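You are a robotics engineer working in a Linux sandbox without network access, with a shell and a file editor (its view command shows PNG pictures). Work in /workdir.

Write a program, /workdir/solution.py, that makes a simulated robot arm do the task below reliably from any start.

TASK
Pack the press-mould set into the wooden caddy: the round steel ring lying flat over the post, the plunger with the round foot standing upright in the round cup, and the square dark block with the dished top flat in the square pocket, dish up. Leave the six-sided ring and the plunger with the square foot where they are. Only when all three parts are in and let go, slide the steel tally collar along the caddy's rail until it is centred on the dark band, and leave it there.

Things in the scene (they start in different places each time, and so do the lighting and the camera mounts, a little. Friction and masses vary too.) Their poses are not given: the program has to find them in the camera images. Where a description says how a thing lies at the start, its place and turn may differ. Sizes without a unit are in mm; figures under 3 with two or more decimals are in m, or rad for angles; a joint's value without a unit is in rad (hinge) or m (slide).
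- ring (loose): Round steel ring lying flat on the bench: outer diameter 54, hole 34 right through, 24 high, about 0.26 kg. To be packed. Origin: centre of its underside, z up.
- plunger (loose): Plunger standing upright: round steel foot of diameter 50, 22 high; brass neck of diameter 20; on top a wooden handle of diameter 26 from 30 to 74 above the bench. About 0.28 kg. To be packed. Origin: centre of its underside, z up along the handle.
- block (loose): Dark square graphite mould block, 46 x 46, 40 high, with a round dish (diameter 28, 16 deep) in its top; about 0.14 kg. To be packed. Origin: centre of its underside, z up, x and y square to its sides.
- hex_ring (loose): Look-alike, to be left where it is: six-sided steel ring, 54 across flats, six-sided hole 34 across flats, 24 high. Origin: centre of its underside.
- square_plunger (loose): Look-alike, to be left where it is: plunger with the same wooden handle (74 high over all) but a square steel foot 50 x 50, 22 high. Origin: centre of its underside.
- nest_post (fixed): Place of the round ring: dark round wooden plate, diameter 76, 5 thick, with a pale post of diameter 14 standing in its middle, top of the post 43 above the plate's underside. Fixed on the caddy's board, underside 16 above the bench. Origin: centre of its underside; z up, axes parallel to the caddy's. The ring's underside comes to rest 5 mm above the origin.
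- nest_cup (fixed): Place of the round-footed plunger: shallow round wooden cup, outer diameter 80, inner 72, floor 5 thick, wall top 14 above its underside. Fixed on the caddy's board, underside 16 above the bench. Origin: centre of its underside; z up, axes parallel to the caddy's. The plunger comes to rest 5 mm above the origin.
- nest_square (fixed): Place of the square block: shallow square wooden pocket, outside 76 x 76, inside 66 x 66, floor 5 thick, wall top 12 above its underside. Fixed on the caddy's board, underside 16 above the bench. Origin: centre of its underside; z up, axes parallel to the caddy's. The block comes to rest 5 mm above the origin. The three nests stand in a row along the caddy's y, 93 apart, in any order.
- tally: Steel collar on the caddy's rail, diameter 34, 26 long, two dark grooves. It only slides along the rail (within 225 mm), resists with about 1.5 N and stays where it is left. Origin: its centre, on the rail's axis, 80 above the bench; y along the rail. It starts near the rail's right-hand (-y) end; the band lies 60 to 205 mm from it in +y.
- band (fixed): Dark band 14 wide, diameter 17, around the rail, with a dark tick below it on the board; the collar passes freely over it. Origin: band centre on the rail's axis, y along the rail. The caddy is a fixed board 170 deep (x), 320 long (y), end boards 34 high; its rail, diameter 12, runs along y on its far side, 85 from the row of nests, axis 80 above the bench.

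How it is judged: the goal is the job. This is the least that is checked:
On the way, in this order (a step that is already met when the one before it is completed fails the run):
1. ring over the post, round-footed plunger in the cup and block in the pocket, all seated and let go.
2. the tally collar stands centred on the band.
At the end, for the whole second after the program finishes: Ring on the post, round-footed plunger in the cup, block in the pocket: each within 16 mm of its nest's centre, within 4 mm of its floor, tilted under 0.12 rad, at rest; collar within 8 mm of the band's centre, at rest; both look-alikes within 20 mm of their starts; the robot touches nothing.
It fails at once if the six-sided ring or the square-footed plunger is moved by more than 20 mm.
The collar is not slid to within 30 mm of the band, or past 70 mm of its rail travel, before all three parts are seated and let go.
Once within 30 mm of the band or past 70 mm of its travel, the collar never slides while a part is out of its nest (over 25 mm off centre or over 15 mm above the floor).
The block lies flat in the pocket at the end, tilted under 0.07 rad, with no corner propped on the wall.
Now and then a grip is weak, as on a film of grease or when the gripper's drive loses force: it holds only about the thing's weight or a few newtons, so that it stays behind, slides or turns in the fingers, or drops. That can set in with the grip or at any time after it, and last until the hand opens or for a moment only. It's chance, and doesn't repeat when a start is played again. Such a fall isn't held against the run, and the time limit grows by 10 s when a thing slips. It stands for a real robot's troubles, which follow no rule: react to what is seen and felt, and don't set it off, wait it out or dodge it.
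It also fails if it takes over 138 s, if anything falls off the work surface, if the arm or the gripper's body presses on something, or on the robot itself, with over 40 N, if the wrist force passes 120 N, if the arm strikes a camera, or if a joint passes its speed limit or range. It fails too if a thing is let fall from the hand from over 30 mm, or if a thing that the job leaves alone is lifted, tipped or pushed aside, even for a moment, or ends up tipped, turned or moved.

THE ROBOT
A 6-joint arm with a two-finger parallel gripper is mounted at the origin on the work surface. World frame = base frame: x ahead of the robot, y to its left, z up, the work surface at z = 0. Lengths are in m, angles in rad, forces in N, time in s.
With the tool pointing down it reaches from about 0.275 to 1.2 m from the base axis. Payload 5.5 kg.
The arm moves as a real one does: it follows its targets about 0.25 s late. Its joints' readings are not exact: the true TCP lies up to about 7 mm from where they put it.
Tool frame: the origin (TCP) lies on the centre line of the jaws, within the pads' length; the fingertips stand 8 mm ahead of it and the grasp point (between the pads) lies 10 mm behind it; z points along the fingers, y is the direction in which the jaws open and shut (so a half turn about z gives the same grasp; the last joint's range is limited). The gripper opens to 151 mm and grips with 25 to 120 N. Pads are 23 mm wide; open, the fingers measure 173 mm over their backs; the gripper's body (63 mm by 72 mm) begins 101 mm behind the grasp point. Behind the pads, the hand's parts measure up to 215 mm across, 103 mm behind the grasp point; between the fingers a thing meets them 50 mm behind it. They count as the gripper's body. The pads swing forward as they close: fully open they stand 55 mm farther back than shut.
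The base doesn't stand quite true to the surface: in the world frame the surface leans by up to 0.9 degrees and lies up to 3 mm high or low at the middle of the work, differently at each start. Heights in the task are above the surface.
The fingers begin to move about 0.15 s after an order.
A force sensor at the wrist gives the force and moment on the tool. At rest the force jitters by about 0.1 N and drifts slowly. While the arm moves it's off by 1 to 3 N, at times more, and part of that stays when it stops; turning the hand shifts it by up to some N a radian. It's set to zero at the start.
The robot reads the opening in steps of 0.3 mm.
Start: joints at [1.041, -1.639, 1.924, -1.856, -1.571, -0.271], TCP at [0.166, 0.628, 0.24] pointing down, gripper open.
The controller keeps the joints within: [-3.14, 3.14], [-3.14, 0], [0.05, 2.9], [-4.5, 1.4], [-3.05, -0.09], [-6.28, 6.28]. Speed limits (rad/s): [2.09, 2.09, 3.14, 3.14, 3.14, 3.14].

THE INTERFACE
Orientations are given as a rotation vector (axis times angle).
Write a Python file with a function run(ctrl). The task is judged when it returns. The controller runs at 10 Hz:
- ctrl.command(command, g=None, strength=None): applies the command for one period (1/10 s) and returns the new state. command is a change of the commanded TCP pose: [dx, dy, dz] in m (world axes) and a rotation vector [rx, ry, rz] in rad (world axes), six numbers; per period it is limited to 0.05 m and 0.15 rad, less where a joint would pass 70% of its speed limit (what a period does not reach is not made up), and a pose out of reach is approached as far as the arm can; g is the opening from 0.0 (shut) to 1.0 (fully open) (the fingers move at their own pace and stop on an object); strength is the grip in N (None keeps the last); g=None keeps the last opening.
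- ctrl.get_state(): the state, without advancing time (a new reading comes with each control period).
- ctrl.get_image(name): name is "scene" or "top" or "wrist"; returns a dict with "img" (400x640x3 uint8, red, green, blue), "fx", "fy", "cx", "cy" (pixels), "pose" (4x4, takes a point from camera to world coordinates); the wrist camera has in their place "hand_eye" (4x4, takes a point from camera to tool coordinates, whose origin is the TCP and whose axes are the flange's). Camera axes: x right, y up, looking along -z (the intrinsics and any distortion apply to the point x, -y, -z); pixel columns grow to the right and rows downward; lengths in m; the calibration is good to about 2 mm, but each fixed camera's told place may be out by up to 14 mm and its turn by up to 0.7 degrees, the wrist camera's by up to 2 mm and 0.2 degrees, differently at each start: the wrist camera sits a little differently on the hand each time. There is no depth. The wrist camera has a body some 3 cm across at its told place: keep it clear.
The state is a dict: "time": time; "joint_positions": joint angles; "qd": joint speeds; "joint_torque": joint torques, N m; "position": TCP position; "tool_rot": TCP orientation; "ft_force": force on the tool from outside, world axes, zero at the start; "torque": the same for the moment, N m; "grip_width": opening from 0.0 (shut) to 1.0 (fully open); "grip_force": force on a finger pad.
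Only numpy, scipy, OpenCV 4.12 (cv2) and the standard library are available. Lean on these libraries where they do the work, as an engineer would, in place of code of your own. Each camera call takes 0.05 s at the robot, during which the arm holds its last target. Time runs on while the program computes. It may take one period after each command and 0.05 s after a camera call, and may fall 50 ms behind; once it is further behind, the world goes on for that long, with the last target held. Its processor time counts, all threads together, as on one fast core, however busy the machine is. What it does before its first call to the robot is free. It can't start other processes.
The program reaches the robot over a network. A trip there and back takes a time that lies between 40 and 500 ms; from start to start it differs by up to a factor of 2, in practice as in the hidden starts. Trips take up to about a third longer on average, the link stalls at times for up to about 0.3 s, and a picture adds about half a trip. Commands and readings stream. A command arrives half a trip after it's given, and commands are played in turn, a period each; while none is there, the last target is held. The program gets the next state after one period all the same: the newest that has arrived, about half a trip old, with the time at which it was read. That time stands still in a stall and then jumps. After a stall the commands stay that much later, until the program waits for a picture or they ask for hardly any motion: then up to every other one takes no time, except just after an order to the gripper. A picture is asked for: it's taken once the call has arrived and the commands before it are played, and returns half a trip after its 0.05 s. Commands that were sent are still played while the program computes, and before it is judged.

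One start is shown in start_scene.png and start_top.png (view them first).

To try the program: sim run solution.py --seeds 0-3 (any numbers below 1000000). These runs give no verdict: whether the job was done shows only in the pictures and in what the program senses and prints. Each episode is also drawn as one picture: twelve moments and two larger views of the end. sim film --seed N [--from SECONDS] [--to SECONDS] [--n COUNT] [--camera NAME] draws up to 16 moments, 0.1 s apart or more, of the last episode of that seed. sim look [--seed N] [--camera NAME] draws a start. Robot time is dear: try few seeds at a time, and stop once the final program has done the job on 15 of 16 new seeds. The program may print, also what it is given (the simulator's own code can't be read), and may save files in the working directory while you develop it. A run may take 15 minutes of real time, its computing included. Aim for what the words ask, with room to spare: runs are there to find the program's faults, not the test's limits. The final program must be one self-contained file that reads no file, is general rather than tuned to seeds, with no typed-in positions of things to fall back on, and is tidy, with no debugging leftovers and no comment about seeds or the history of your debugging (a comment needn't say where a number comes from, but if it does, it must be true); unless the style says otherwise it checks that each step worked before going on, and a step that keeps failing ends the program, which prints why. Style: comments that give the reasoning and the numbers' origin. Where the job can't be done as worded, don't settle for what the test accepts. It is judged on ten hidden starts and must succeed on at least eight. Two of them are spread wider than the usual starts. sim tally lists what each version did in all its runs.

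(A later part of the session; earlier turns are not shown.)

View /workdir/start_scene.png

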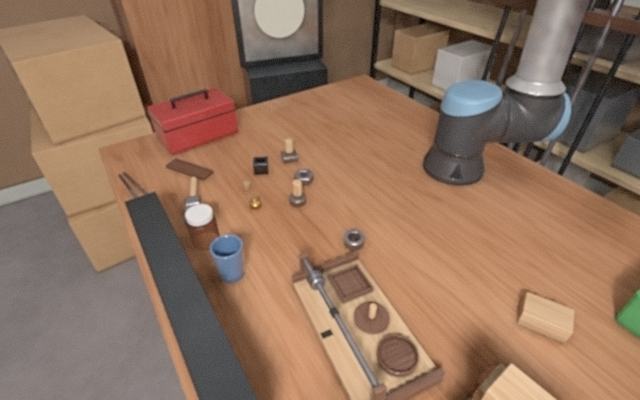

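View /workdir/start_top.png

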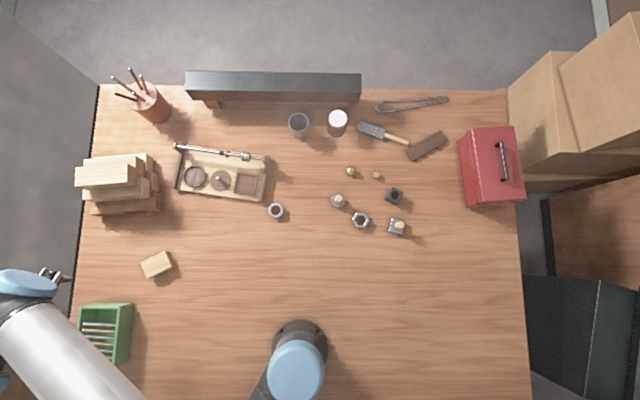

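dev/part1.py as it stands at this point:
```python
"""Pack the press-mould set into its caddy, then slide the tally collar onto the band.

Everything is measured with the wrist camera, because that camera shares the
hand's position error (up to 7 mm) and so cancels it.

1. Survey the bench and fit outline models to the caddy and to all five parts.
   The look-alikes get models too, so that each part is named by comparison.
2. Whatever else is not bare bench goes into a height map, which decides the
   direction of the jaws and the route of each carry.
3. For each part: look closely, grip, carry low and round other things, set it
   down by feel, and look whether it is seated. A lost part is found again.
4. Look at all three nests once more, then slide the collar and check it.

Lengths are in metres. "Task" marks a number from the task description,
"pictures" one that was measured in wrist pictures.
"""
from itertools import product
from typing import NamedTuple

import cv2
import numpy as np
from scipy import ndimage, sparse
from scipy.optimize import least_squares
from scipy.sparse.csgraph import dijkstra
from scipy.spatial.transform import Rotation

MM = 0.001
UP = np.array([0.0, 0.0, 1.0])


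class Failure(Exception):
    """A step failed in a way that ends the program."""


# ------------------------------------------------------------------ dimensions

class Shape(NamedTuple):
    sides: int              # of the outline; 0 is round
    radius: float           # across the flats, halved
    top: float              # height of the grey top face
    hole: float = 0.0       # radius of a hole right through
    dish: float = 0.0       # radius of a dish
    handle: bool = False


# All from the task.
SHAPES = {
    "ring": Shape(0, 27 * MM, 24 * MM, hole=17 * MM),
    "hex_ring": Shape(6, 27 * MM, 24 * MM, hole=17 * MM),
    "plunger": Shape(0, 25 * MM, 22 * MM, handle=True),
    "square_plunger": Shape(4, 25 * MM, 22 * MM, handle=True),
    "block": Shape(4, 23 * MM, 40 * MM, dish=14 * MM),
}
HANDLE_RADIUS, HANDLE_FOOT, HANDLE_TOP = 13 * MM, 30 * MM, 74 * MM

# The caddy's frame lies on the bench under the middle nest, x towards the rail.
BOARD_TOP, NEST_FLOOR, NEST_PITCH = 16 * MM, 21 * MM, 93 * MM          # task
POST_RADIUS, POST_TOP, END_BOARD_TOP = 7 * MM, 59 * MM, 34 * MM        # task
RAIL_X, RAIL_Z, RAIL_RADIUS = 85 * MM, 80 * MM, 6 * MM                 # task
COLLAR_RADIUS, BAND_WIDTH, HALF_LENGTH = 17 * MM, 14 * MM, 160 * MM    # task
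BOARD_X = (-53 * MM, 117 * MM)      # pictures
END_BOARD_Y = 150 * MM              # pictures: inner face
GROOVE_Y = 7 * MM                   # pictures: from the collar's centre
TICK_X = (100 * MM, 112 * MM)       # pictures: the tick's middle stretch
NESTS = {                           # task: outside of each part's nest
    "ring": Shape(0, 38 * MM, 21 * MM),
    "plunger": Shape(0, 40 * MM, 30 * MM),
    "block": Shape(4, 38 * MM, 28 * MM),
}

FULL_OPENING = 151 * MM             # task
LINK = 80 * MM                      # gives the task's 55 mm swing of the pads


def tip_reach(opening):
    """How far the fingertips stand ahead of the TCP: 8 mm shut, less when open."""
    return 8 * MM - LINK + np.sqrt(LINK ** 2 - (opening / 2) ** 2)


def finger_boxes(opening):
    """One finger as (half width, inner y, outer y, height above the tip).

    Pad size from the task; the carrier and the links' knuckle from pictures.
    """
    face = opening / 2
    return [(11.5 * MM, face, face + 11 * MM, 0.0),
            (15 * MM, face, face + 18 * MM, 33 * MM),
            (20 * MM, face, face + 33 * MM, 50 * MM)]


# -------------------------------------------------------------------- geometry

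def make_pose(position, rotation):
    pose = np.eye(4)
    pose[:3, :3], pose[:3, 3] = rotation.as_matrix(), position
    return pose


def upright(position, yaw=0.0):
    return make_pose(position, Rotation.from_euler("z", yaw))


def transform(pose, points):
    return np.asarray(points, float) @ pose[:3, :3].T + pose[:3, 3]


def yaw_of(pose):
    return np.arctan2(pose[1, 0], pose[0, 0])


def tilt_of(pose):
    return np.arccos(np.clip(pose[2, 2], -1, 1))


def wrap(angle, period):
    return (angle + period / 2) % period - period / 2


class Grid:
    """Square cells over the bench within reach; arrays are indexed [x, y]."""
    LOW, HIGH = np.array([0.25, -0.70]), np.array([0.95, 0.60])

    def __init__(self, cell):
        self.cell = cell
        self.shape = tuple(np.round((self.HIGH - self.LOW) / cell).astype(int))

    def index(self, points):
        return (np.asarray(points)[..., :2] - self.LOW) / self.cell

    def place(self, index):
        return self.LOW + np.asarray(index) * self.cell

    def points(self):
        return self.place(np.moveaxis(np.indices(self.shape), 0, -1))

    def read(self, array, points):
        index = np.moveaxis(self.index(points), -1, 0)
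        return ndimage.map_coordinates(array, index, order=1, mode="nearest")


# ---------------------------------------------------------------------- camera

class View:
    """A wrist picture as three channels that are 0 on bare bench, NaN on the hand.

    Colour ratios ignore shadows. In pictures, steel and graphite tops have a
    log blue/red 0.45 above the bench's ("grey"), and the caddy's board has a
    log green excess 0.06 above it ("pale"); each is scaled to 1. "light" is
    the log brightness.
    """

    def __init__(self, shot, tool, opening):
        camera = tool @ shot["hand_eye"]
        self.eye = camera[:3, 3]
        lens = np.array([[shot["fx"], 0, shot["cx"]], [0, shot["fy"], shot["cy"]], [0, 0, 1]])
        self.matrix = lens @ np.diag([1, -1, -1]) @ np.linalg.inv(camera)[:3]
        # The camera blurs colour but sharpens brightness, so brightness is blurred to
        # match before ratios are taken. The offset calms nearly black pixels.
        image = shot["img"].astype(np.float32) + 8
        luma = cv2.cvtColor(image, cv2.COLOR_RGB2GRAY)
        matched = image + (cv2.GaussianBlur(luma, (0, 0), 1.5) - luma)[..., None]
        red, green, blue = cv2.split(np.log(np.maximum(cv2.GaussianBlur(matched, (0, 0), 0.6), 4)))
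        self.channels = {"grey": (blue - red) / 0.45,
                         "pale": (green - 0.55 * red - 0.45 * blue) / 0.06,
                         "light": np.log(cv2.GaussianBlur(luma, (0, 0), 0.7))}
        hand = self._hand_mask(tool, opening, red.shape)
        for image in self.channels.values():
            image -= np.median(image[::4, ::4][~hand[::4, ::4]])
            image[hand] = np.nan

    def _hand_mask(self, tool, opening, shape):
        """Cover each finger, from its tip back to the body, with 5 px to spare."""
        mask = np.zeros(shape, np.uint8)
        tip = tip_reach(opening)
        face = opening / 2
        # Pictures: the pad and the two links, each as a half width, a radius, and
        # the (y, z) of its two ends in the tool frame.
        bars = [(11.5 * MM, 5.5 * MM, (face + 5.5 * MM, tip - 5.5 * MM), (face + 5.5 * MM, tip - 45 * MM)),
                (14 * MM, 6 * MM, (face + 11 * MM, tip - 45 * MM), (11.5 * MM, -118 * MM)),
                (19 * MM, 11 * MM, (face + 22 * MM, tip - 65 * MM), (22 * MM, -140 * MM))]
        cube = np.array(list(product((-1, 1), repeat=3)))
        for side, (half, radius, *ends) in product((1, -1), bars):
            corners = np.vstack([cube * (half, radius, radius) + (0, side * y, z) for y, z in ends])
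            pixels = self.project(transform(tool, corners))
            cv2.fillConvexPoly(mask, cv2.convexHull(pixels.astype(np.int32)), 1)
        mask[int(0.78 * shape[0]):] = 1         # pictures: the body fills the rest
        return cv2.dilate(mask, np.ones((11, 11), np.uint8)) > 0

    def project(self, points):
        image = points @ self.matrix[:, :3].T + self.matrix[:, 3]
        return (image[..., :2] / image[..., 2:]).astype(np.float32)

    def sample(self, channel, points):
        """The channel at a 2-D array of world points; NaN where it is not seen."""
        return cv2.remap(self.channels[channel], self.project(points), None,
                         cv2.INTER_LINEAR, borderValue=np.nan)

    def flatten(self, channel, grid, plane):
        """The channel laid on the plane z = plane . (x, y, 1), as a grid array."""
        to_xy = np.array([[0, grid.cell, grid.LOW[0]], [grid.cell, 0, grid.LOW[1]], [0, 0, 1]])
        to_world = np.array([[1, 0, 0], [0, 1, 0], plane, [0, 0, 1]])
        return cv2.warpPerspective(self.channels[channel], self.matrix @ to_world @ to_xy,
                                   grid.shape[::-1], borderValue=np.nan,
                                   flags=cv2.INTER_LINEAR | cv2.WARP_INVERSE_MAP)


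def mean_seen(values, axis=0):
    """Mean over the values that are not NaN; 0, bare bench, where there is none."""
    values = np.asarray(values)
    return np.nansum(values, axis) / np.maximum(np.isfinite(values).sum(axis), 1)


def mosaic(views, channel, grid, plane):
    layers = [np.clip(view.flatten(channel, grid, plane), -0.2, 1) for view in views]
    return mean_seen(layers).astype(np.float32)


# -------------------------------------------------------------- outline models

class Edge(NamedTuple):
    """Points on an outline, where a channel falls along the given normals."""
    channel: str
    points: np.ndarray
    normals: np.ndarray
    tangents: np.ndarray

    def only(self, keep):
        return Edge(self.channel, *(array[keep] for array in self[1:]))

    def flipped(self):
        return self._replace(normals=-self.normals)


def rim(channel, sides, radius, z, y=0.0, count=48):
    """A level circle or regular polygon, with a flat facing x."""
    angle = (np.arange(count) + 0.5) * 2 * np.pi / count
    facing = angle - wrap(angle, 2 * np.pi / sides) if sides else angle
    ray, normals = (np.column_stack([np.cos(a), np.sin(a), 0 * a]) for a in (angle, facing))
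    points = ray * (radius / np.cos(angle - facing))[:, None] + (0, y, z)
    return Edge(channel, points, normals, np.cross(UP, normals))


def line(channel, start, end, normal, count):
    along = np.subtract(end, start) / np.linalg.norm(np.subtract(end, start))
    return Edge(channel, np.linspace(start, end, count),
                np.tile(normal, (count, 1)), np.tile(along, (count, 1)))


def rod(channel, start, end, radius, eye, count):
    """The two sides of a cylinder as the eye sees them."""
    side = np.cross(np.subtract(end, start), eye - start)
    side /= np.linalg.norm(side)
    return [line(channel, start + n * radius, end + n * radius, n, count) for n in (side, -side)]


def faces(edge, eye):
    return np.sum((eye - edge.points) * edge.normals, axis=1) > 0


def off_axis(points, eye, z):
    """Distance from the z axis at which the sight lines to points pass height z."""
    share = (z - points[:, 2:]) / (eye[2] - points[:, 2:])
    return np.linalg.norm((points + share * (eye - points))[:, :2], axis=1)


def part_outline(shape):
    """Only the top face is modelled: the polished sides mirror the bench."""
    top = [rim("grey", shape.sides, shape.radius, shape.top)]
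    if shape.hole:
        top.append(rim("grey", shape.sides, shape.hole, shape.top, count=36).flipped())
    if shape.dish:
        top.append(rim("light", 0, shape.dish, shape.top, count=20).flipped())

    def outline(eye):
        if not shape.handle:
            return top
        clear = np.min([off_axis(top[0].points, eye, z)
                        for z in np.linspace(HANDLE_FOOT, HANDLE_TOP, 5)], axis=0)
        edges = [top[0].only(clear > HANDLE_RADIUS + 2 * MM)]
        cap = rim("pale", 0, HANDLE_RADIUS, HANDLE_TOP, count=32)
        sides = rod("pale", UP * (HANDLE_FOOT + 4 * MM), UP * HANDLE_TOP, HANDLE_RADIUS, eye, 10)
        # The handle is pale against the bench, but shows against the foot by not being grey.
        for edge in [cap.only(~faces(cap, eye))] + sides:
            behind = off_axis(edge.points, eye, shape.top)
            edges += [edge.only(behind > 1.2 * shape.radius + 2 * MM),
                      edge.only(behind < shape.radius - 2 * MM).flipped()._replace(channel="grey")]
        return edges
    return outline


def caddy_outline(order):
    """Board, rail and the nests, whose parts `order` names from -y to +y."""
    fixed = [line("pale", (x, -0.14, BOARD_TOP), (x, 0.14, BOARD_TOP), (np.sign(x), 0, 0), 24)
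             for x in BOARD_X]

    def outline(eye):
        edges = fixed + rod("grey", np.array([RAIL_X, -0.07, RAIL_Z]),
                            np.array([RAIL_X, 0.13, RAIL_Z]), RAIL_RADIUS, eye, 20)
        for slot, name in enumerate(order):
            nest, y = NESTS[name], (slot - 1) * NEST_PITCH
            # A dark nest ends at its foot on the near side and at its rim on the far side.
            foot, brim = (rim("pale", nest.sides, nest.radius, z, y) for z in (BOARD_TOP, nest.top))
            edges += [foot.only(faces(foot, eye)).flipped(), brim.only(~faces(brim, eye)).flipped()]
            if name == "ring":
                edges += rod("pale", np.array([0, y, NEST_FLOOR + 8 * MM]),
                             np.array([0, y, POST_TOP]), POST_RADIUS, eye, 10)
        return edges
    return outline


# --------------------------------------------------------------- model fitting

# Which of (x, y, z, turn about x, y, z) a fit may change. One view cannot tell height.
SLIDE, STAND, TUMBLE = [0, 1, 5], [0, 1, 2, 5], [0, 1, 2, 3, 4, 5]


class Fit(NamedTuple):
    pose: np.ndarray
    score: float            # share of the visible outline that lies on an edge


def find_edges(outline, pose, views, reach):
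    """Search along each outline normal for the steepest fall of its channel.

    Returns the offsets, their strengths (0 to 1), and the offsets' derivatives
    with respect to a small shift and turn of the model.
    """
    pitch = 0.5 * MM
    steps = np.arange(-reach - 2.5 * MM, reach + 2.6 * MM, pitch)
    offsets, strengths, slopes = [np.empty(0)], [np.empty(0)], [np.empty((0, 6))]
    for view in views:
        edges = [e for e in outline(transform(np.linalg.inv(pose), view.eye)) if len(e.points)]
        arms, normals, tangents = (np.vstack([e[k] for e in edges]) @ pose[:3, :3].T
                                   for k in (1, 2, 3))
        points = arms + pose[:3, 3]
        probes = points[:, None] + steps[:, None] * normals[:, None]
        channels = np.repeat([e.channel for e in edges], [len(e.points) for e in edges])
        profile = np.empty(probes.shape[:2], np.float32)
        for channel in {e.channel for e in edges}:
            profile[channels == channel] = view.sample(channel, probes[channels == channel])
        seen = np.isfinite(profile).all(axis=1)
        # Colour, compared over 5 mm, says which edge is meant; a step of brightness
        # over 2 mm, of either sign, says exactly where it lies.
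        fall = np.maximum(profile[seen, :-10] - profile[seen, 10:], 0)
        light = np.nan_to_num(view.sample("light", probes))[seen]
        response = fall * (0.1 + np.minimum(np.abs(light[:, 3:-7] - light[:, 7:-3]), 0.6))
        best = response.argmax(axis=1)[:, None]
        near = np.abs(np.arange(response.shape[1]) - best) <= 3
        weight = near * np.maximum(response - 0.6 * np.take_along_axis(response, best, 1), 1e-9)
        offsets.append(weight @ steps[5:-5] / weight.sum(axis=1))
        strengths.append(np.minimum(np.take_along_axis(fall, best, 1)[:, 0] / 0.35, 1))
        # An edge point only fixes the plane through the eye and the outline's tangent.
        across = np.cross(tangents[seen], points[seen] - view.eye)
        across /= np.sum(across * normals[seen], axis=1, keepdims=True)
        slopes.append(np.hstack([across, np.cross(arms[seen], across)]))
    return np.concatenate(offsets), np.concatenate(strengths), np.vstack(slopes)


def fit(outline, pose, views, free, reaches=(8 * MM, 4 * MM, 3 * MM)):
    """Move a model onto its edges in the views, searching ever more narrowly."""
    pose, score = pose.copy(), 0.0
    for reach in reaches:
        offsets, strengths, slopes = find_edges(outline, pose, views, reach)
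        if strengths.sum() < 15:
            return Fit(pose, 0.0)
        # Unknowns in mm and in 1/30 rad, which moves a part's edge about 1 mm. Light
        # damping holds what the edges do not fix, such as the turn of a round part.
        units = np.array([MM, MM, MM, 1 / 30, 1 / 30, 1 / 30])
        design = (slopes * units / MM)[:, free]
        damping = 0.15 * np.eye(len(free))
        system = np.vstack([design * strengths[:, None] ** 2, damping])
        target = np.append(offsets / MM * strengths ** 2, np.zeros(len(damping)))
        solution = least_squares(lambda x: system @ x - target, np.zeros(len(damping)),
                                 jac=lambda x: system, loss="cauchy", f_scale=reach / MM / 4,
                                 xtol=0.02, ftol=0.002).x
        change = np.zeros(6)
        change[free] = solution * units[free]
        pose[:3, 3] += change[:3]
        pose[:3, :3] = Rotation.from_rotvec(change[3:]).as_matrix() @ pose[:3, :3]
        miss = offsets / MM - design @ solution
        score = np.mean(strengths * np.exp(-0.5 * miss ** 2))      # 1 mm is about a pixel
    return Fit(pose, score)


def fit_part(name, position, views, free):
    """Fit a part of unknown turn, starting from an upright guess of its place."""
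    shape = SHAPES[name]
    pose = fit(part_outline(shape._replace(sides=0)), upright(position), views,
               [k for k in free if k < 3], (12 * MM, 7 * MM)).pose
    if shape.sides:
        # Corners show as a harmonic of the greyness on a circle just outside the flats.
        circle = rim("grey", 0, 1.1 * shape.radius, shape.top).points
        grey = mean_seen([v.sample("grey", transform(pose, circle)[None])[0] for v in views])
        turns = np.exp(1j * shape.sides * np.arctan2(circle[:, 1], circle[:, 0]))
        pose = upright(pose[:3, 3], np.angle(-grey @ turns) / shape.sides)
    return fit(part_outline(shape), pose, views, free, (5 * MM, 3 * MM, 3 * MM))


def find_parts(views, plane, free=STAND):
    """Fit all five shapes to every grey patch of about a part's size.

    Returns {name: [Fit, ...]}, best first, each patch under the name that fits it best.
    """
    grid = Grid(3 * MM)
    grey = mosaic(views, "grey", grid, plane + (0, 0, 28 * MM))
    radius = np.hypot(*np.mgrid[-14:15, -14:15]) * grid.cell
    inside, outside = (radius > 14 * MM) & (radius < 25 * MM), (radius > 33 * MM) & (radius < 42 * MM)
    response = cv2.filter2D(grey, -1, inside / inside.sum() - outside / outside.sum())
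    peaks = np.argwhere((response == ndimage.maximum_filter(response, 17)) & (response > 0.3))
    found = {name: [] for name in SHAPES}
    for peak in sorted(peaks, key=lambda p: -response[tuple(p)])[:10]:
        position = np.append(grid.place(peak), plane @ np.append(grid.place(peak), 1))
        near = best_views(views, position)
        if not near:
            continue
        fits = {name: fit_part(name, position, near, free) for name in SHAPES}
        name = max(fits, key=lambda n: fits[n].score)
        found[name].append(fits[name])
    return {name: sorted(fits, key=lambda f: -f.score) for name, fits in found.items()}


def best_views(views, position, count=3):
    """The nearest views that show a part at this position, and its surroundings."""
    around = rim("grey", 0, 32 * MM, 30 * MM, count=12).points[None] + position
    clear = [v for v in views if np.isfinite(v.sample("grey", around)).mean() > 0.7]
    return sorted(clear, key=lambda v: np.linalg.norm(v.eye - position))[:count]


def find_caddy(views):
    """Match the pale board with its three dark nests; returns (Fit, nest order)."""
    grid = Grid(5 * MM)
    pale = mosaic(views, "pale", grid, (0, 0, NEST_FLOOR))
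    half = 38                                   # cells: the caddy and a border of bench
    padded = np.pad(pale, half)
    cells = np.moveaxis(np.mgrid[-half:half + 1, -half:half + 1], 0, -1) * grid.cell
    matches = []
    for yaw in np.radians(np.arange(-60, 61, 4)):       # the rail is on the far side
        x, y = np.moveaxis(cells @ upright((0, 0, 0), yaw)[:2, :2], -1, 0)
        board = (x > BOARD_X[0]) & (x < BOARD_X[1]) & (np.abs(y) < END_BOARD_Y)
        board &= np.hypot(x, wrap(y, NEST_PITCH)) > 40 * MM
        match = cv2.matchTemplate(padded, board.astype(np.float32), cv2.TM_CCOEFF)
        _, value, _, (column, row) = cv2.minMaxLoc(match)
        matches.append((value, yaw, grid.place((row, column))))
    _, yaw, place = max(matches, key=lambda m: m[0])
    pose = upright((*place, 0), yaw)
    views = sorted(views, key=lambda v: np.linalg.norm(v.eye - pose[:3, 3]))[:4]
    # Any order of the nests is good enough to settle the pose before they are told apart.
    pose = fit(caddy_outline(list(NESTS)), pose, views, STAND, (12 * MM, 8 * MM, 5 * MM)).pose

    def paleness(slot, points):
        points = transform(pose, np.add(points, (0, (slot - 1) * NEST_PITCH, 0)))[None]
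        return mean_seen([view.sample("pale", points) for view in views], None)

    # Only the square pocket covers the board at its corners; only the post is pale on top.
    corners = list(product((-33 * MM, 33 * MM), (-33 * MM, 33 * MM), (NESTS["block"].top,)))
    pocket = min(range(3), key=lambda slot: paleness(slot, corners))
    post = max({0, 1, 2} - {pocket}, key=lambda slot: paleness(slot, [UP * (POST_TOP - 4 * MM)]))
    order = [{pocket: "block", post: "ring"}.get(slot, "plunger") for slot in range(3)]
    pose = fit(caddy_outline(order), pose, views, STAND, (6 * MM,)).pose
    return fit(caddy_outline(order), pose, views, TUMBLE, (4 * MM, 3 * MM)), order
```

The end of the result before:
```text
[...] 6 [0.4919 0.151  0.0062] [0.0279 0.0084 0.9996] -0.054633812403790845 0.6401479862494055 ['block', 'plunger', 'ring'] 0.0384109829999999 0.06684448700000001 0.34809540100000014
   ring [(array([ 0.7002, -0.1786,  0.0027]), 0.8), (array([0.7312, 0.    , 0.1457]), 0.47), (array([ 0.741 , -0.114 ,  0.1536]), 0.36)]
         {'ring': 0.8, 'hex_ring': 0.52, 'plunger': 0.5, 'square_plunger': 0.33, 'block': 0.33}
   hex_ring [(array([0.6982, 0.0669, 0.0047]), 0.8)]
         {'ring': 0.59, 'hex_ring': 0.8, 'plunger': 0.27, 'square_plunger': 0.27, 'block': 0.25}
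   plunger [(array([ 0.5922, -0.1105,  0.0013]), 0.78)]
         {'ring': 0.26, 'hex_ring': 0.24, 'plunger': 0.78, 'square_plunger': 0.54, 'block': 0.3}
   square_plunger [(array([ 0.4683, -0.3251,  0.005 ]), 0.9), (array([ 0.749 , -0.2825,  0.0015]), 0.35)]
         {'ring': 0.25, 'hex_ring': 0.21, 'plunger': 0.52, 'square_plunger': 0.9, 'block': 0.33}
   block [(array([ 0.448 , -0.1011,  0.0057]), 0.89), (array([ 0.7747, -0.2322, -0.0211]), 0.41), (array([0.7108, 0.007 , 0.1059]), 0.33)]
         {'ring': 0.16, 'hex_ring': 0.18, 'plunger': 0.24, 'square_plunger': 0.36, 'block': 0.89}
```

```bash
cd /workdir; python3 - <<'E'
s=open('dev/part1.py').read()
s=s.replace("    return fit(caddy_outline(order), pose, views, TUMBLE, (4 * MM, 3 * MM)), order","    return fit(caddy_outline(order), pose, views, STAND, (4 * MM, 3 * MM)), order")
s=s.replace("response = fall * (0.1","response = fall ** 2 * (0.1").replace("import Rotation\n","import Rotation, Slerp\n")
s+='''

def along_rail(view, caddy, channel, spots):
    """Profiles of a channel along RAIL_YS, one for each (x, z) in the caddy's frame."""
    points = [np.column_stack(np.broadcast_arrays(x, RAIL_YS, z)) for x, z in spots]
    return np.nan_to_num(view.sample(channel, transform(caddy, points)))


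def over_rail(radius, degrees):
    """(x, z) of points on a cylinder round the rail, by their angle from its top."""
    return [(RAIL_X + radius * np.sin(a), RAIL_Z + radius * np.cos(a)) for a in np.radians(degrees)]


def darkness(profile, width):
    """How much darker a stretch of this width is than both its neighbours."""
    count = round(width / RAIL_STEP)
    mean = ndimage.uniform_filter1d(profile, count | 1)
    return (np.roll(mean, count) + np.roll(mean, -count)) / 2 - mean


def find_collar(view, caddy):
    """The collar's y: roughly where the rail is wide, exactly by its two grooves."""
    wide = along_rail(view, caddy, "grey", over_rail(COLLAR_RADIUS, (-35, 35))).min(axis=0)
    wide = ndimage.uniform_filter1d(wide, round(22 * MM / RAIL_STEP))
    light = along_rail(view, caddy, "light", over_rail(COLLAR_RADIUS, range(-20, 21, 10)))
    groove, shift = darkness(light.mean(axis=0), 2 * MM), round(GROOVE_Y / RAIL_STEP)
    grooves = np.minimum(np.roll(groove, shift), np.roll(groove, -shift))
    best = np.argmax(grooves * (np.abs(RAIL_YS - RAIL_YS[wide.argmax()]) < 10 * MM))
    if wide[best] < 0.3 or grooves[best] < 0.05:
        raise Failure("the collar cannot be seen on the rail")
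    return RAIL_YS[best]


def find_band(view, caddy, collar):
    """The band's y, from the band and its tick together; the collar may hide either."""
    band = along_rail(view, caddy, "light", over_rail(8.5 * MM, (-25, 0, 25)))
    tick = along_rail(view, caddy, "light", [(x, BOARD_TOP) for x in np.linspace(*TICK_X, 4)])
    dark = darkness(band.mean(axis=0), BAND_WIDTH) + darkness(tick.mean(axis=0), BAND_WIDTH)
    dark *= (RAIL_YS > collar + 40 * MM) & (RAIL_YS < collar + 225 * MM)    # task: 60 to 205
    if dark.max() < 0.6:
        raise Failure("the band cannot be seen on the rail")
    return RAIL_YS[dark.argmax()]


# ------------------------------------------------------------------- obstacles

def part_corners(shape, pose):
    """Points whose convex hull holds the part."""
    rims = [rim("", shape.sides, shape.radius, z).points for z in (0, shape.top)]
    if shape.handle:
        rims.append(rim("", 0, HANDLE_RADIUS, HANDLE_TOP).points)
    return transform(pose, np.vstack(rims))


class Bench:
    """Heights above the bench of everything that the hand has to keep clear of."""

    def __init__(self, views, plane, caddy, order, parts):
        self.grid = Grid(4 * MM)
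        self.plane = plane
        self.xy = self.grid.points()
        self.floor = self.xy @ plane[:2] + plane[2]
        self.fixed = np.maximum(self._clutter(views, caddy, parts), self._caddy(caddy, order))

    def _local(self, pose):
        return np.moveaxis((self.xy - pose[:2, 3]) @ pose[:2, :2], -1, 0)

    def _caddy(self, caddy, order):
        x, y = self._local(caddy)
        inside = (x > BOARD_X[0]) & (x < BOARD_X[1]) & (np.abs(y) < HALF_LENGTH + 2 * MM)
        # The whole rail counts as being as big as the collar; so do its end posts.
        heights = [inside * np.where(np.abs(y) > END_BOARD_Y, END_BOARD_TOP, BOARD_TOP),
                   (inside & (np.abs(x - RAIL_X) < COLLAR_RADIUS)) * (RAIL_Z + COLLAR_RADIUS)]
        for slot, name in enumerate(order):
            nest, v = NESTS[name], y - (slot - 1) * NEST_PITCH
            radius = np.maximum(np.abs(x), np.abs(v)) if nest.sides else np.hypot(x, v)
            wall = radius > nest.radius - 6 * MM
            heights.append((radius < nest.radius) * np.where(wall, nest.top, NEST_FLOOR))
            if name == "ring":
                heights.append((radius < POST_RADIUS) * POST_TOP)
        return np.max(heights, axis=0)

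    def _clutter(self, views, caddy, parts):
        """Carve space: a point is free if any view shows bare bench behind it.

        This errs on the tall side. The modelled things are blanked out first,
        because their true shapes are known.
        """
        box = list(product(BOARD_X, (-HALF_LENGTH, HALF_LENGTH), (0, END_BOARD_TOP)))
        rail = list(product((RAIL_X - COLLAR_RADIUS, RAIL_X + COLLAR_RADIUS),
                            (-HALF_LENGTH, HALF_LENGTH), (0, RAIL_Z + COLLAR_RADIUS)))
        known = [transform(caddy, box), transform(caddy, rail)]
        known += [part_corners(SHAPES[name], pose) for name, pose in parts.items()]
        for view in views:
            view.mark_things(known)
        heights = np.zeros(self.grid.shape)
        for z in np.arange(10, 161, 10) * MM:
            layers = np.array([v.flatten("thing", self.grid, self.plane + UP * z) for v in views])
            # A single view cannot tell height, so it only vouches for low things.
            votes = np.sum(layers > 0.5, axis=0) >= (2 if z > 30 * MM else 1)
            heights[votes & ~np.any(layers <= 0.5, axis=0)] = z
        return ndimage.grey_opening(heights, size=2)

    def heights(self, parts):
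        """The height map with the given {name: pose} parts standing on it."""
        heights = self.fixed.copy()
        for name, pose in parts.items():
            shape = SHAPES[name]
            solids = [(shape, shape.top)]
            if shape.handle:
                solids.append((Shape(0, HANDLE_RADIUS, HANDLE_TOP), HANDLE_TOP))
            for solid, top in solids:
                corners = transform(pose, rim("", solid.sides, solid.radius, top).points)
                cells = np.round(self.grid.index(corners)[:, ::-1]).astype(np.int32)
                mask = cv2.fillConvexPoly(np.zeros(self.grid.shape, np.uint8), cv2.convexHull(cells), 1)
                heights = np.maximum(heights, mask * (corners[:, 2].max() - self.floor))
        return heights

    def tops(self, heights):
        """World points on top of every occupied cell."""
        return np.dstack([self.xy, self.floor + heights])[heights > 0]

    def route(self, heights, start, goal):
        """A smooth way across the bench that passes over as little as it can.

        A part that slips out then lands on bare bench and not on a neighbour.
        """
        grid = Grid(10 * MM)
        xy = grid.points()
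        cost = np.ones(grid.shape)
        # Anything under the part, and anything tall near the hand, costs more the nearer it is.
        for height, reach in ((0, 65 * MM), (50 * MM, 90 * MM)):
            gap = self.grid.read(ndimage.distance_transform_edt(heights <= height), xy) * self.grid.cell
            cost += 15 * np.clip((reach - gap) / (35 * MM), 0, 1) ** 2
        cost[np.linalg.norm(xy, axis=-1) < 0.31] = 1000      # task: reach begins at 0.275
        node = np.arange(cost.size).reshape(grid.shape)
        pairs = [(node[1:], node[:-1], 1), (node[:, 1:], node[:, :-1], 1),
                 (node[1:, 1:], node[:-1, :-1], 2 ** 0.5), (node[1:, :-1], node[:-1, 1:], 2 ** 0.5)]
        a, b, weight = np.hstack([[p.ravel(), q.ravel(), (cost.flat[p] + cost.flat[q]).ravel() * length]
                                  for p, q, length in pairs])
        graph = sparse.csr_matrix((weight, (a.astype(int), b.astype(int))), (cost.size, cost.size))
        first, last = (np.ravel_multi_index(np.round(grid.index(p)).astype(int), grid.shape, "clip")
                       for p in (start, goal))
        _, previous = dijkstra(graph, directed=False, indices=last, return_predecessors=True)
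        nodes = [first]
        while nodes[-1] != last:
            nodes.append(previous[nodes[-1]])
        way = np.vstack([start[:2], xy.reshape(-1, 2)[nodes[1:-1]], goal[:2]])
        # Mirroring the ends keeps them in place while the corners are rounded.
        way = np.pad(way, ((10, 10), (0, 0)), "reflect", reflect_type="odd")
        return ndimage.gaussian_filter1d(way, 2.0, axis=0)[10:-10]


def box_gaps(points, opening):
    """For points in a frame at the fingertips (z up): [(side gap, height)] per piece of the hand."""
    x, y = np.abs(points[:, 0]), np.abs(points[:, 1])
    body = (36 * MM, 0, 60 * MM, 100 * MM)      # task, widened for the links' roots
    return [(np.hypot(np.maximum(x - half, 0), np.maximum(y - outer, 0)), height)
            for half, _, outer, height in finger_boxes(opening) + [body]]


def hand_clearance(tops, tips, opening):
    """Least sideways gap between the hand, its fingertips at pose `tips`, and obstacles."""
    points = transform(np.linalg.inv(tips), tops)
    return min(np.min(gap[points[:, 2] > height - 3 * MM], initial=1.0)
               for gap, height in box_gaps(points, opening))


# ------------------------------------------------------------------------- arm

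PERIOD = 0.1
DOWN = Rotation.from_euler("x", np.pi)          # the tool, pointing down with no yaw


def pointing_down(yaw):
    return Rotation.from_euler("z", yaw) * DOWN


class Arm:
    """Smooth moves of the commanded TCP pose, which can be stopped by a watch."""

    def __init__(self, ctrl):
        self.ctrl = ctrl
        self.state = ctrl.get_state()
        self.position = np.array(self.state["position"], float)
        self.rotation = Rotation.from_rotvec(self.state["tool_rot"])

    @property
    def opening(self):
        return self.state["grip_width"] * FULL_OPENING

    @property
    def force(self):
        return np.array(self.state["ft_force"])

    def step(self, position=None, rotation=None, **gripper):
        position = self.position if position is None else np.array(position, float)
        rotation = self.rotation if rotation is None else rotation
        change = np.append(position - self.position, (rotation * self.rotation.inv()).as_rotvec())
        self.state = self.ctrl.command(change, **gripper)
        self.position, self.rotation = position, rotation

    def move(self, way, rotation=None, speed=0.4, watch=None):
        """Go through one or more points; returns False if watch() stopped the move.

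        0.4 m/s and 1.1 rad/s stay under the controller's limits (0.5, 1.5 and
        70% of the joint speeds), so no part of a command is dropped.
        """
        way = np.vstack([self.position, way])
        rotation = self.rotation if rotation is None else rotation
        turn = Slerp([0, 1], Rotation.concatenate([self.rotation, rotation]))
        length = np.append(0, np.cumsum(np.linalg.norm(np.diff(way, axis=0), axis=1)))
        cruise = max(length[-1] / speed, (rotation * self.rotation.inv()).magnitude() / 1.1)
        # A steady speed, blurred over 0.4 s so that it sets in and dies away gently.
        pace = np.convolve(np.ones(max(1, int(np.ceil(cruise / PERIOD)))), [1, 2, 2, 1])
        for share in np.cumsum(pace) / pace.sum():
            self.step([np.interp(share * length[-1], length, axis) for axis in way.T], turn(share))
            if watch and watch():
                return False
        return True

    def settle(self, watch=None, within=2 * MM):
        """Wait for the arm, which lags 0.25 s, to arrive; False if watch() fired first."""
        for _ in range(20):
            self.step()
            if watch and watch():
                return False
            turn = Rotation.from_rotvec(self.state["tool_rot"]) * self.rotation.inv()
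            if np.linalg.norm(self.state["position"] - self.position) < within and turn.magnitude() < 0.006:
                return True
        # At rest but elsewhere: the controller cut a command short. Count on from here.
        self.position = np.array(self.state["position"], float)
        self.rotation = Rotation.from_rotvec(self.state["tool_rot"])
        return True

    def halt(self):
        """Call the target back to where the arm was last seen."""
        self.step(self.position + np.clip(self.state["position"] - self.position, -28 * MM, 28 * MM))

    def pushed(self, limit):
        """A watch for the wrist force changing by `limit` from now."""
        start = self.force
        return lambda: np.linalg.norm(self.force - start) > limit

    def set_jaws(self, opening, strength=None):
        self.step(g=min(opening / FULL_OPENING, 1.0), strength=strength)

    def open_to(self, opening):
        self.set_jaws(opening)
        for _ in range(25):
            if self.opening > opening - 2 * MM:
                return
            self.step()
        raise Failure("the gripper does not open")

    def grip(self, width, strength):
        """Close the jaws; returns whether they stopped on something of this width."""
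        start = self.opening
        self.set_jaws(0, strength)
        for _ in range(20):
            before, time = self.opening, self.state["time"]
            self.step()
            # A stalled link repeats its last reading, which must not pass for stopped jaws.
            if self.state["time"] > time and start - 2 * MM > self.opening > before - 0.5 * MM:
                break
        return abs(self.opening - width) < 5 * MM

    def look(self):
        self.settle()
        shot = self.ctrl.get_image("wrist")
        self.state = self.ctrl.get_state()
        tool = make_pose(self.state["position"], Rotation.from_rotvec(self.state["tool_rot"]))
        return View(shot, tool, self.opening)


# ------------------------------------------------------------------------- job

class Hold(NamedTuple):
    width: float            # between the pads
    tips: float             # height of the fingertips above the part's underside
    overlap: float          # how far the part can slide down before it is out


# The tips stay above the nests' walls and, by more than the height error, above
# the bench. The plunger is too tall to be held by its foot.
HOLDS = {"ring": Hold(54 * MM, 7 * MM, 17 * MM),
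         "block": Hold(46 * MM, 15 * MM, 25 * MM),
         "plunger": Hold(26 * MM, 48 * MM, 26 * MM)}
JAW_ROOM = 18 * MM          # opening beyond a thing's width: 9 mm a side, for errors of about 3
GRIP_FORCE = 40             # N: holds 0.28 kg several times over, yet yields before the wrist's 120 N
GOOD_FIT = 0.55             # right shapes score 0.7 to 0.9 in pictures, clutter up to 0.5
ATTEMPTS = 4

# TCP places of the survey. From the start's height a picture covers 0.35 m in x
# and 0.9 m in y, so these show the bench ahead of the robot at least twice over.
SURVEY_HEIGHT = 0.24
SURVEY = [(0.44, 0.26), (0.64, 0.22), (0.64, -0.06), (0.44, -0.04), (0.44, -0.34), (0.64, -0.34)]
CAMERA_AHEAD = 92 * MM      # of the TCP, along the tool's x (from hand_eye)


class Job:
    def __init__(self, ctrl):
        self.arm = Arm(ctrl)
        self.parts = {}                 # name: pose where last seen
        self.caddy = self.order = self.bench = None

    def say(self, text):
        print(f"{self.arm.state['time']:6.1f} s  {text}")

    # -- looking

    def sweep(self, places):
        self.arm.set_jaws(FULL_OPENING)
        views = []
        for place in places:
            self.arm.move([*place, SURVEY_HEIGHT], DOWN)
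            views.append(self.arm.look())
        return views

    def survey(self):
        views = self.sweep(SURVEY)
        caddy, self.order = find_caddy(views)
        if caddy.score < 0.4:
            raise Failure("the caddy was not found")
        for name, fits in find_parts(views, UP * caddy.pose[2, 3]).items():
            # Task: the bench is level to 16 mm a metre, so a standing part is near the caddy's height.
            fits = [f for f in fits if f.score > GOOD_FIT and abs(f.pose[2, 3] - caddy.pose[2, 3]) < 20 * MM]
            if fits:
                self.parts[name] = fits[0].pose
            elif name in HOLDS:
                raise Failure(f"the {name} was not found")
        # The bench plane, through all origins; two extra rows keep its slopes modest.
        origins = np.array([pose[:3, 3] for pose in (caddy.pose, *self.parts.values())])
        rows = np.vstack([np.column_stack([origins[:, :2], np.ones(len(origins))]), 0.12 * np.eye(3)[:2]])
        plane = np.linalg.lstsq(rows, np.append(origins[:, 2], [0, 0]), rcond=None)[0]
        lean = Rotation.from_rotvec([plane[1], -plane[0], 0])
        self.caddy = make_pose(caddy.pose[:3, 3], lean * Rotation.from_matrix(caddy.pose[:3, :3]))
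        self.bench = Bench(views, plane, self.caddy, self.order, self.parts)
        self.say(f"found {', '.join(self.parts)}; nests from right to left: {', '.join(self.order)}")

    def seat(self, name):
        """The pose of a part that sits in the middle of its nest."""
        return self.caddy @ upright((0, (self.order.index(name) - 1) * NEST_PITCH, NEST_FLOOR))

    def obstacles(self, moving=None):
        return self.bench.heights({n: pose for n, pose in self.parts.items() if n != moving})

    def fly(self, position, rotation):
        """Move the empty hand: up over everything on the way, across, then down."""
        arm = self.arm
        tops = self.bench.tops(self.obstacles())
        way = np.linspace(arm.position[:2], position[:2], 20)
        near = np.min(np.linalg.norm(tops[:, None, :2] - way, axis=2), axis=1) < 0.10
        height = max(np.max(tops[near, 2], initial=0) + 30 * MM, position[2])
        if arm.position[2] < height - 5 * MM:
            arm.move([*arm.position[:2], height])
        arm.move([*position[:2], height], rotation)
        if height > position[2] + 1 * MM:
            arm.move(position)

    def seated(self, name, view):
        """Whether the view shows the part down in its nest; notes where it is."""
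        shape, seat = SHAPES[name], self.seat(name)
        part = fit(part_outline(shape), seat, [view], SLIDE, (10 * MM, 5 * MM, 3 * MM))
        local = np.linalg.inv(seat) @ part.pose
        if shape.sides:
            off = np.abs(part_corners(shape, local)[:, :2]).max() - shape.radius
        else:
            off = np.linalg.norm(local[:2, 3])
        self.say(f"{name}: {off / MM:.1f} mm off its nest's centre, fit {part.score:.2f}")
        # Task: each nest leaves 10 or 11 mm of play, so nothing within that rests on a wall.
        if part.score < GOOD_FIT or off > 9 * MM:
            return False
        self.parts[name] = part.pose
        return True

    def find_again(self, name):
        """Find a part that was lost near the hand; it may have landed on something."""
        arm = self.arm
        x, y = arm.position[:2]
        arm.move([x, y, SURVEY_HEIGHT])
        for places in ([(x - 0.03, y + 0.07), (x - 0.03, y - 0.07)], SURVEY):
            views = self.sweep(places)
            others = [pose[:2, 3] for n, pose in self.parts.items() if n != name]
            part = find_fallen(name, views, self.bench.plane, others)
            if part.score > GOOD_FIT:
                self.parts[name] = part.pose
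                self.say(f"{name} found again, tilted {tilt_of(part.pose):.2f} rad")
                return
        raise Failure(f"the {name} was lost and is nowhere to be seen right side up")

    # -- packing

    def choose_grasp(self, name):
        """The fingertips' pose (z up) that leaves the hand the most room."""
        pose, hold, sides = self.parts[name], HOLDS[name], SHAPES[name].sides
        tops = self.bench.tops(self.obstacles(name))
        tops = tops[np.linalg.norm(tops[:, :2] - pose[:2, 3], axis=1) < 0.13]
        options = []
        for turn in np.arange(0, 2 * np.pi, 2 * np.pi / (sides or 48)):
            tips = pose @ upright(UP * hold.tips, turn)
            # The grip is the same after half a turn, so a quarter turn to the nest is enough.
            twist = abs(wrap(yaw_of(tips) - yaw_of(self.caddy), 2 * np.pi))
            if twist <= np.pi / 2 + 0.02:
                room = hand_clearance(tops, tips, hold.width + JAW_ROOM)
                options.append((min(room, 30 * MM) - 2 * MM * twist, room, tips))
        _, room, tips = max(options, key=lambda option: option[0])
        return tips, room

    def pick(self, name):
        """Look closely at a part and grip it; returns whether the jaws hold it."""
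        arm, hold = self.arm, HOLDS[name]
        tips, room = self.choose_grasp(name)
        rotation = Rotation.from_matrix(tips[:3, :3]) * DOWN
        arm.set_jaws(hold.width + JAW_ROOM + 15 * MM)
        # From here the part shows clear of the fingers, with the hand already turned.
        self.fly(transform(self.parts[name] @ np.linalg.inv(self.parts[name]) @ tips,
                           (-15 * MM, 0, 120 * MM - hold.tips)), rotation)
        part = fit(part_outline(SHAPES[name]), self.parts[name], [arm.look()], SLIDE)
        if part.score < GOOD_FIT:
            self.say(f"{name} is not where it was seen")
            return False
        tips = part.pose @ np.linalg.inv(self.parts[name]) @ tips
        self.say(f"gripping {name}, {room / MM:.0f} mm of room, fit {part.score:.2f}, moved {(part.pose[:3, 3]-self.parts[name][:3, 3])/MM}")
        self.parts[name] = part.pose
        if SHAPES[name].sides:
            rotation = Rotation.from_matrix(tips[:3, :3]) * DOWN
        return self.reach_and_grip(tips[:3, 3], rotation, hold.width, GRIP_FORCE)

    def reach_and_grip(self, tips, rotation, width, strength):
        """Come down along the fingers until their tips will close at `tips`, and grip."""
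        arm = self.arm
        back = -rotation.apply(UP)
        goal = tips + back * tip_reach(width)
        arm.set_jaws(width + JAW_ROOM)
        arm.move(goal + back * (np.dot(arm.position - goal, back) - 15 * MM), rotation, speed=0.15)
        # 12 N is well above the 1 to 3 N that motion alone shows.
        touched = arm.pushed(12)
        if not (arm.move(goal, speed=0.08, watch=touched) and arm.settle(touched)):
            arm.halt()
            self.say("the fingers met something on the way down")
            return False
        return arm.grip(width, strength)

    def carry(self, name):
        """Take the held part to above its nest; returns whether it is still held."""
        arm, hold, seat = self.arm, HOLDS[name], self.seat(name)
        heights = self.obstacles(name)
        tops = self.bench.tops(heights)
        way = self.bench.route(heights, arm.position, seat[:3, 3])
        yaws = np.linspace(np.arctan2(*arm.rotation.apply([1, 0, 0])[1::-1]), yaw_of(seat), len(way))
        # Low, so that a fall is short; but high enough that a part which has slid to the
        # very tips of the fingers still clears what is below it.
        gap = hold.overlap + 8 * MM
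        needed = []
        for place, yaw in zip(way, yaws):
            floor = self.bench.plane @ np.append(place, 1)
            points = transform(np.linalg.inv(upright((*place, 0), yaw)), tops)
            below = np.hypot(points[:, 0], points[:, 1]) < 45 * MM
            levels = [np.max(points[below, 2], initial=floor) + gap + hold.tips]
            levels += [np.max(points[side < 12 * MM, 2], initial=floor) + 12 * MM - height
                       for side, height in box_gaps(points, hold.width)]
            needed.append(max(levels) + tip_reach(hold.width))
        # Climb early and sink late, at slopes of 45 degrees, since the arm rounds corners.
        apart = np.linalg.norm(way[:, None] - way, axis=2)
        way = np.column_stack([way, np.max(needed - np.maximum(apart - 15 * MM, 0), axis=1)])
        way[0, 2] = max(way[0, 2], arm.position[2] + gap)

        def lost():
            return arm.opening < hold.width - 6 * MM

        # The pause after the lift lets the jaws shut if the part stayed behind.
        return (arm.move(way[0], speed=0.12, watch=lost) and arm.settle(lost, 4 * MM)
                and arm.move(way[1:], pointing_down(yaw_of(seat)), speed=0.2, watch=lost)
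                and arm.settle(lost))

    def set_down(self, name):
        """Lower the held part until the nest takes its weight, and let go."""
        arm, hold, seat = self.arm, HOLDS[name], self.seat(name)
        goal = seat[:3, 3] + UP * (hold.tips + tip_reach(hold.width))
        expected = seat.copy()
        expected[:3, 3] += arm.position - goal
        view = arm.look()
        held = fit(part_outline(SHAPES[name]), expected, [view], [2], (12 * MM, 6 * MM, 3 * MM))
        slid = np.clip(expected[2, 3] - held.pose[2, 3], 0, hold.overlap)
        self.say(f"{name} in hand: slid {(expected[2, 3] - held.pose[2, 3]) / MM:.1f}, fit {held.score:.2f}")
        bumped = arm.pushed(10)
        if arm.move(goal + UP * (slid + 6 * MM), speed=0.07, watch=bumped) and arm.settle(bumped):
            landed = arm.pushed(4)
            if arm.move(goal - UP * 6 * MM, speed=0.01, watch=landed):
                arm.settle(landed, 0.5 * MM)
        arm.halt()
        self.say(f"{name} down at {(arm.position[2] - goal[2]) / MM:.1f} mm")
        arm.open_to(hold.width + 14 * MM)

    def pack(self, name):
        arm = self.arm
        for _ in range(ATTEMPTS):
            if self.pick(name) and self.carry(name):
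                self.set_down(name)
                arm.move(arm.position + UP * 90 * MM, speed=0.2)
                arm.set_jaws(100 * MM)
                if self.seated(name, arm.look()):
                    return
            else:
                self.say(f"{name} is not in the hand")
                arm.halt()
                arm.open_to(HOLDS[name].width + JAW_ROOM)
            self.find_again(name)
        raise Failure(f"the {name} was not seated in {ATTEMPTS} attempts")

    # -- the collar

    def look_at_rail(self, y):
        """Look from just beyond the rail, where the band's tick and the nests show too."""
        self.arm.set_jaws(FULL_OPENING)
        self.fly(transform(self.caddy, (RAIL_X + 25 * MM - CAMERA_AHEAD, y, 0.14)),
                 pointing_down(yaw_of(self.caddy)))
        view = self.arm.look()
        self.caddy = fit(caddy_outline(self.order), self.caddy, [view], SLIDE, (4 * MM, 3 * MM)).pose
        return view

    def slide_collar(self, start, end):
        arm, width = self.arm, 2 * COLLAR_RADIUS
        rotation = pointing_down(yaw_of(self.caddy) + np.pi / 2)     # jaws across the rail
        tips = transform(self.caddy, (RAIL_X, start, RAIL_Z - 12 * MM))
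        arm.set_jaws(width + JAW_ROOM)
        self.fly(tips + UP * 65 * MM, rotation)
        # The lightest grip is plenty for 1.5 N and loads the rail least.
        if self.reach_and_grip(tips, rotation, width, 25):
            jammed = arm.pushed(45)
            goal = arm.position + self.caddy[:3, 1] * (end - start)
            if not (arm.move(goal, speed=0.07, watch=jammed) and arm.settle(jammed, 1 * MM)):
                arm.halt()
        arm.open_to(width + JAW_ROOM)
        arm.move(arm.position + UP * 65 * MM, speed=0.2)

    def run(self):
        self.survey()
        # The plunger goes last, as its handle would stand in the way of the hand.
        for name in HOLDS:
            self.pack(name)
        for _ in range(ATTEMPTS):
            view = self.look_at_rail(0)
            astray = [name for name in HOLDS if not self.seated(name, view)]
            if not astray:
                break
            self.find_again(astray[0])
            self.pack(astray[0])
        else:
            raise Failure("the parts do not stay seated, so the collar is left alone")
        collar = find_collar(view, self.caddy)
        band = find_band(view, self.caddy, collar)
        for _ in range(ATTEMPTS):
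            self.slide_collar(collar, band)
            collar = find_collar(self.look_at_rail(band), self.caddy)
            self.say(f"collar: {(collar - band) / MM:+.1f} mm from the band")
            if abs(collar - band) < 3 * MM:
                return
        raise Failure(f"the collar was not centred in {ATTEMPTS} attempts")


def run(ctrl):
    job = Job(ctrl)
    try:
        job.run()
        job.say("done")
    except Failure as failure:
        job.say(f"stopped: {failure}")
'''
s=s.replace('''FULL_OPENING = 151''','''RAIL_STEP = 0.5 * MM
RAIL_YS = np.arange(-END_BOARD_Y, END_BOARD_Y, RAIL_STEP)      # where the rail is searched

FULL_OPENING = 151''')
s=s.replace('''def mean_seen(''','''    def mark_things(self, known):
        """Add the channel "thing": 1 on anything but bare bench, NaN on the known hulls."""
        grey, pale, light = (self.channels[name] for name in ("grey", "pale", "light"))
        # Glare shifts the bench's colour over wide areas; a 100 px median follows it.
        grey, pale = (image - cv2.resize(ndimage.median_filter(np.nan_to_num(image[4::8, 4::8]), 13),
                                         image.shape[::-1]) * 0 for image in (grey, pale))
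        thing = (grey > 0.45) | (np.abs(pale) > 0.4) | ((light < -0.4) & (grey > 0.15))
        thing = cv2.morphologyEx(thing.astype(np.float32), cv2.MORPH_OPEN, np.ones((3, 3)))
        blank = np.zeros(grey.shape, np.uint8)
        for corners in known:
            cv2.fillConvexPoly(blank, cv2.convexHull(self.project(corners).astype(np.int32)), 1)
        thing[np.isnan(grey) | (cv2.dilate(blank, np.ones((9, 9))) > 0)] = np.nan
        self.channels["thing"] = thing


def mean_seen(''').replace('''WARP_INVERSE_MAP)


    def mark''','''WARP_INVERSE_MAP)

    def mark''')
s=s.replace('''def best_views(''','''def find_fallen(name, views, plane, others):
    fits = find_parts(views, plane)[name]
    return fits[0] if fits else Fit(np.eye(4), 0.0)


def best_views(''')
open('solution.py','w').write(s)
E
cat > dev/tail.py <<'E'

# ---- development wrapper: records everything
_run = run
class _Rec:
    def __init__(s,c): s.c=c; s.log=[]; s.shots=[]; s.job=None
    def get_state(s): return s.c.get_state()
    def command(s,cmd,g=None,strength=None):
        st=s.c.command(cmd,g=g,strength=strength); s.log.append((np.array(cmd),g,st)); return st
    def get_image(s,n):
        im=s.c.get_image(n); s.shots.append((n,im,s.c.get_state())); return im
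def run(ctrl):
    import pickle,traceback
    np.set_printoptions(precision=1,suppress=True)
    r=_Rec(ctrl)
    try: _run(r)
    except Exception: print(traceback.format_exc())
    tag=int(abs(r.shots[0][1]['img'].astype(np.int64).sum()))%100000
    print('TAG',tag)
    pickle.dump((r.shots,r.log),open(f'/workdir/data/tag{tag}.pkl','wb'))
E
cat > dev/go.sh <<'E'
#!/bin/bash
# usage: go.sh seeds [extra.py]
cd /workdir
cat solution.py $2 dev/tail.py > dev/wrapped.py
sim run dev/wrapped.py --seeds $1 > dev/last.txt 2>&1
awk '/^seed [0-9]+:/{s=$2; sub(":","",s)} /TAG/{system("mv data/tag"$2".pkl data/r"s".pkl")}' dev/last.txt
grep -v TAG dev/last.txt
E
chmod +x dev/go.sh; dev/go.sh 0
```

```text
seed 0: ran (79.88 s, 0.68 s of it while the program computed)
  peaks (forces smoothed over 0.04 s; joint_speed as a share of its limit): {'wrist_N': 34.75, 'joint_speed': 0.37}
  printed:
      11.3 s  found ring, hex_ring, plunger, square_plunger, block; nests from right to left: ring, plunger, block
      14.2 s  gripping ring, 1000 mm of room, fit 0.87, moved [ 0.1 -0.1  0. ]
      23.7 s  ring in hand: slid 0.8, fit 0.92
      26.8 s  ring down at -0.9 mm
      29.1 s  ring: 1.8 mm off its nest's centre, fit 0.75
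      32.5 s  gripping block, 35 mm of room, fit 0.90, moved [ 0.2 -0.   0. ]
      43.2 s  block in hand: slid 0.6, fit 0.91
      45.6 s  block down at 1.0 mm
      47.8 s  block: 1.2 mm off its nest's centre, fit 0.65
      51.1 s  gripping plunger, 33 mm of room, fit 0.91, moved [1.2 1.3 0. ]
      58.6 s  plunger in hand: slid -1.3, fit 0.73
      61.3 s  plunger down at -1.5 mm
      63.2 s  plunger: 0.4 mm off its nest's centre, fit 0.80
      64.5 s  ring: 2.3 mm off its nest's centre, fit 0.78
      64.5 s  block: 1.8 mm off its nest's centre, fit 0.79
      64.5 s  plunger: 1.3 mm off its nest's centre, fit 0.77
      78.5 s  collar: -0.5 mm from the band
      78.5 s  done
seed 0 drawn, picture: /workdir/pics/film_8_0.png
1 run
```

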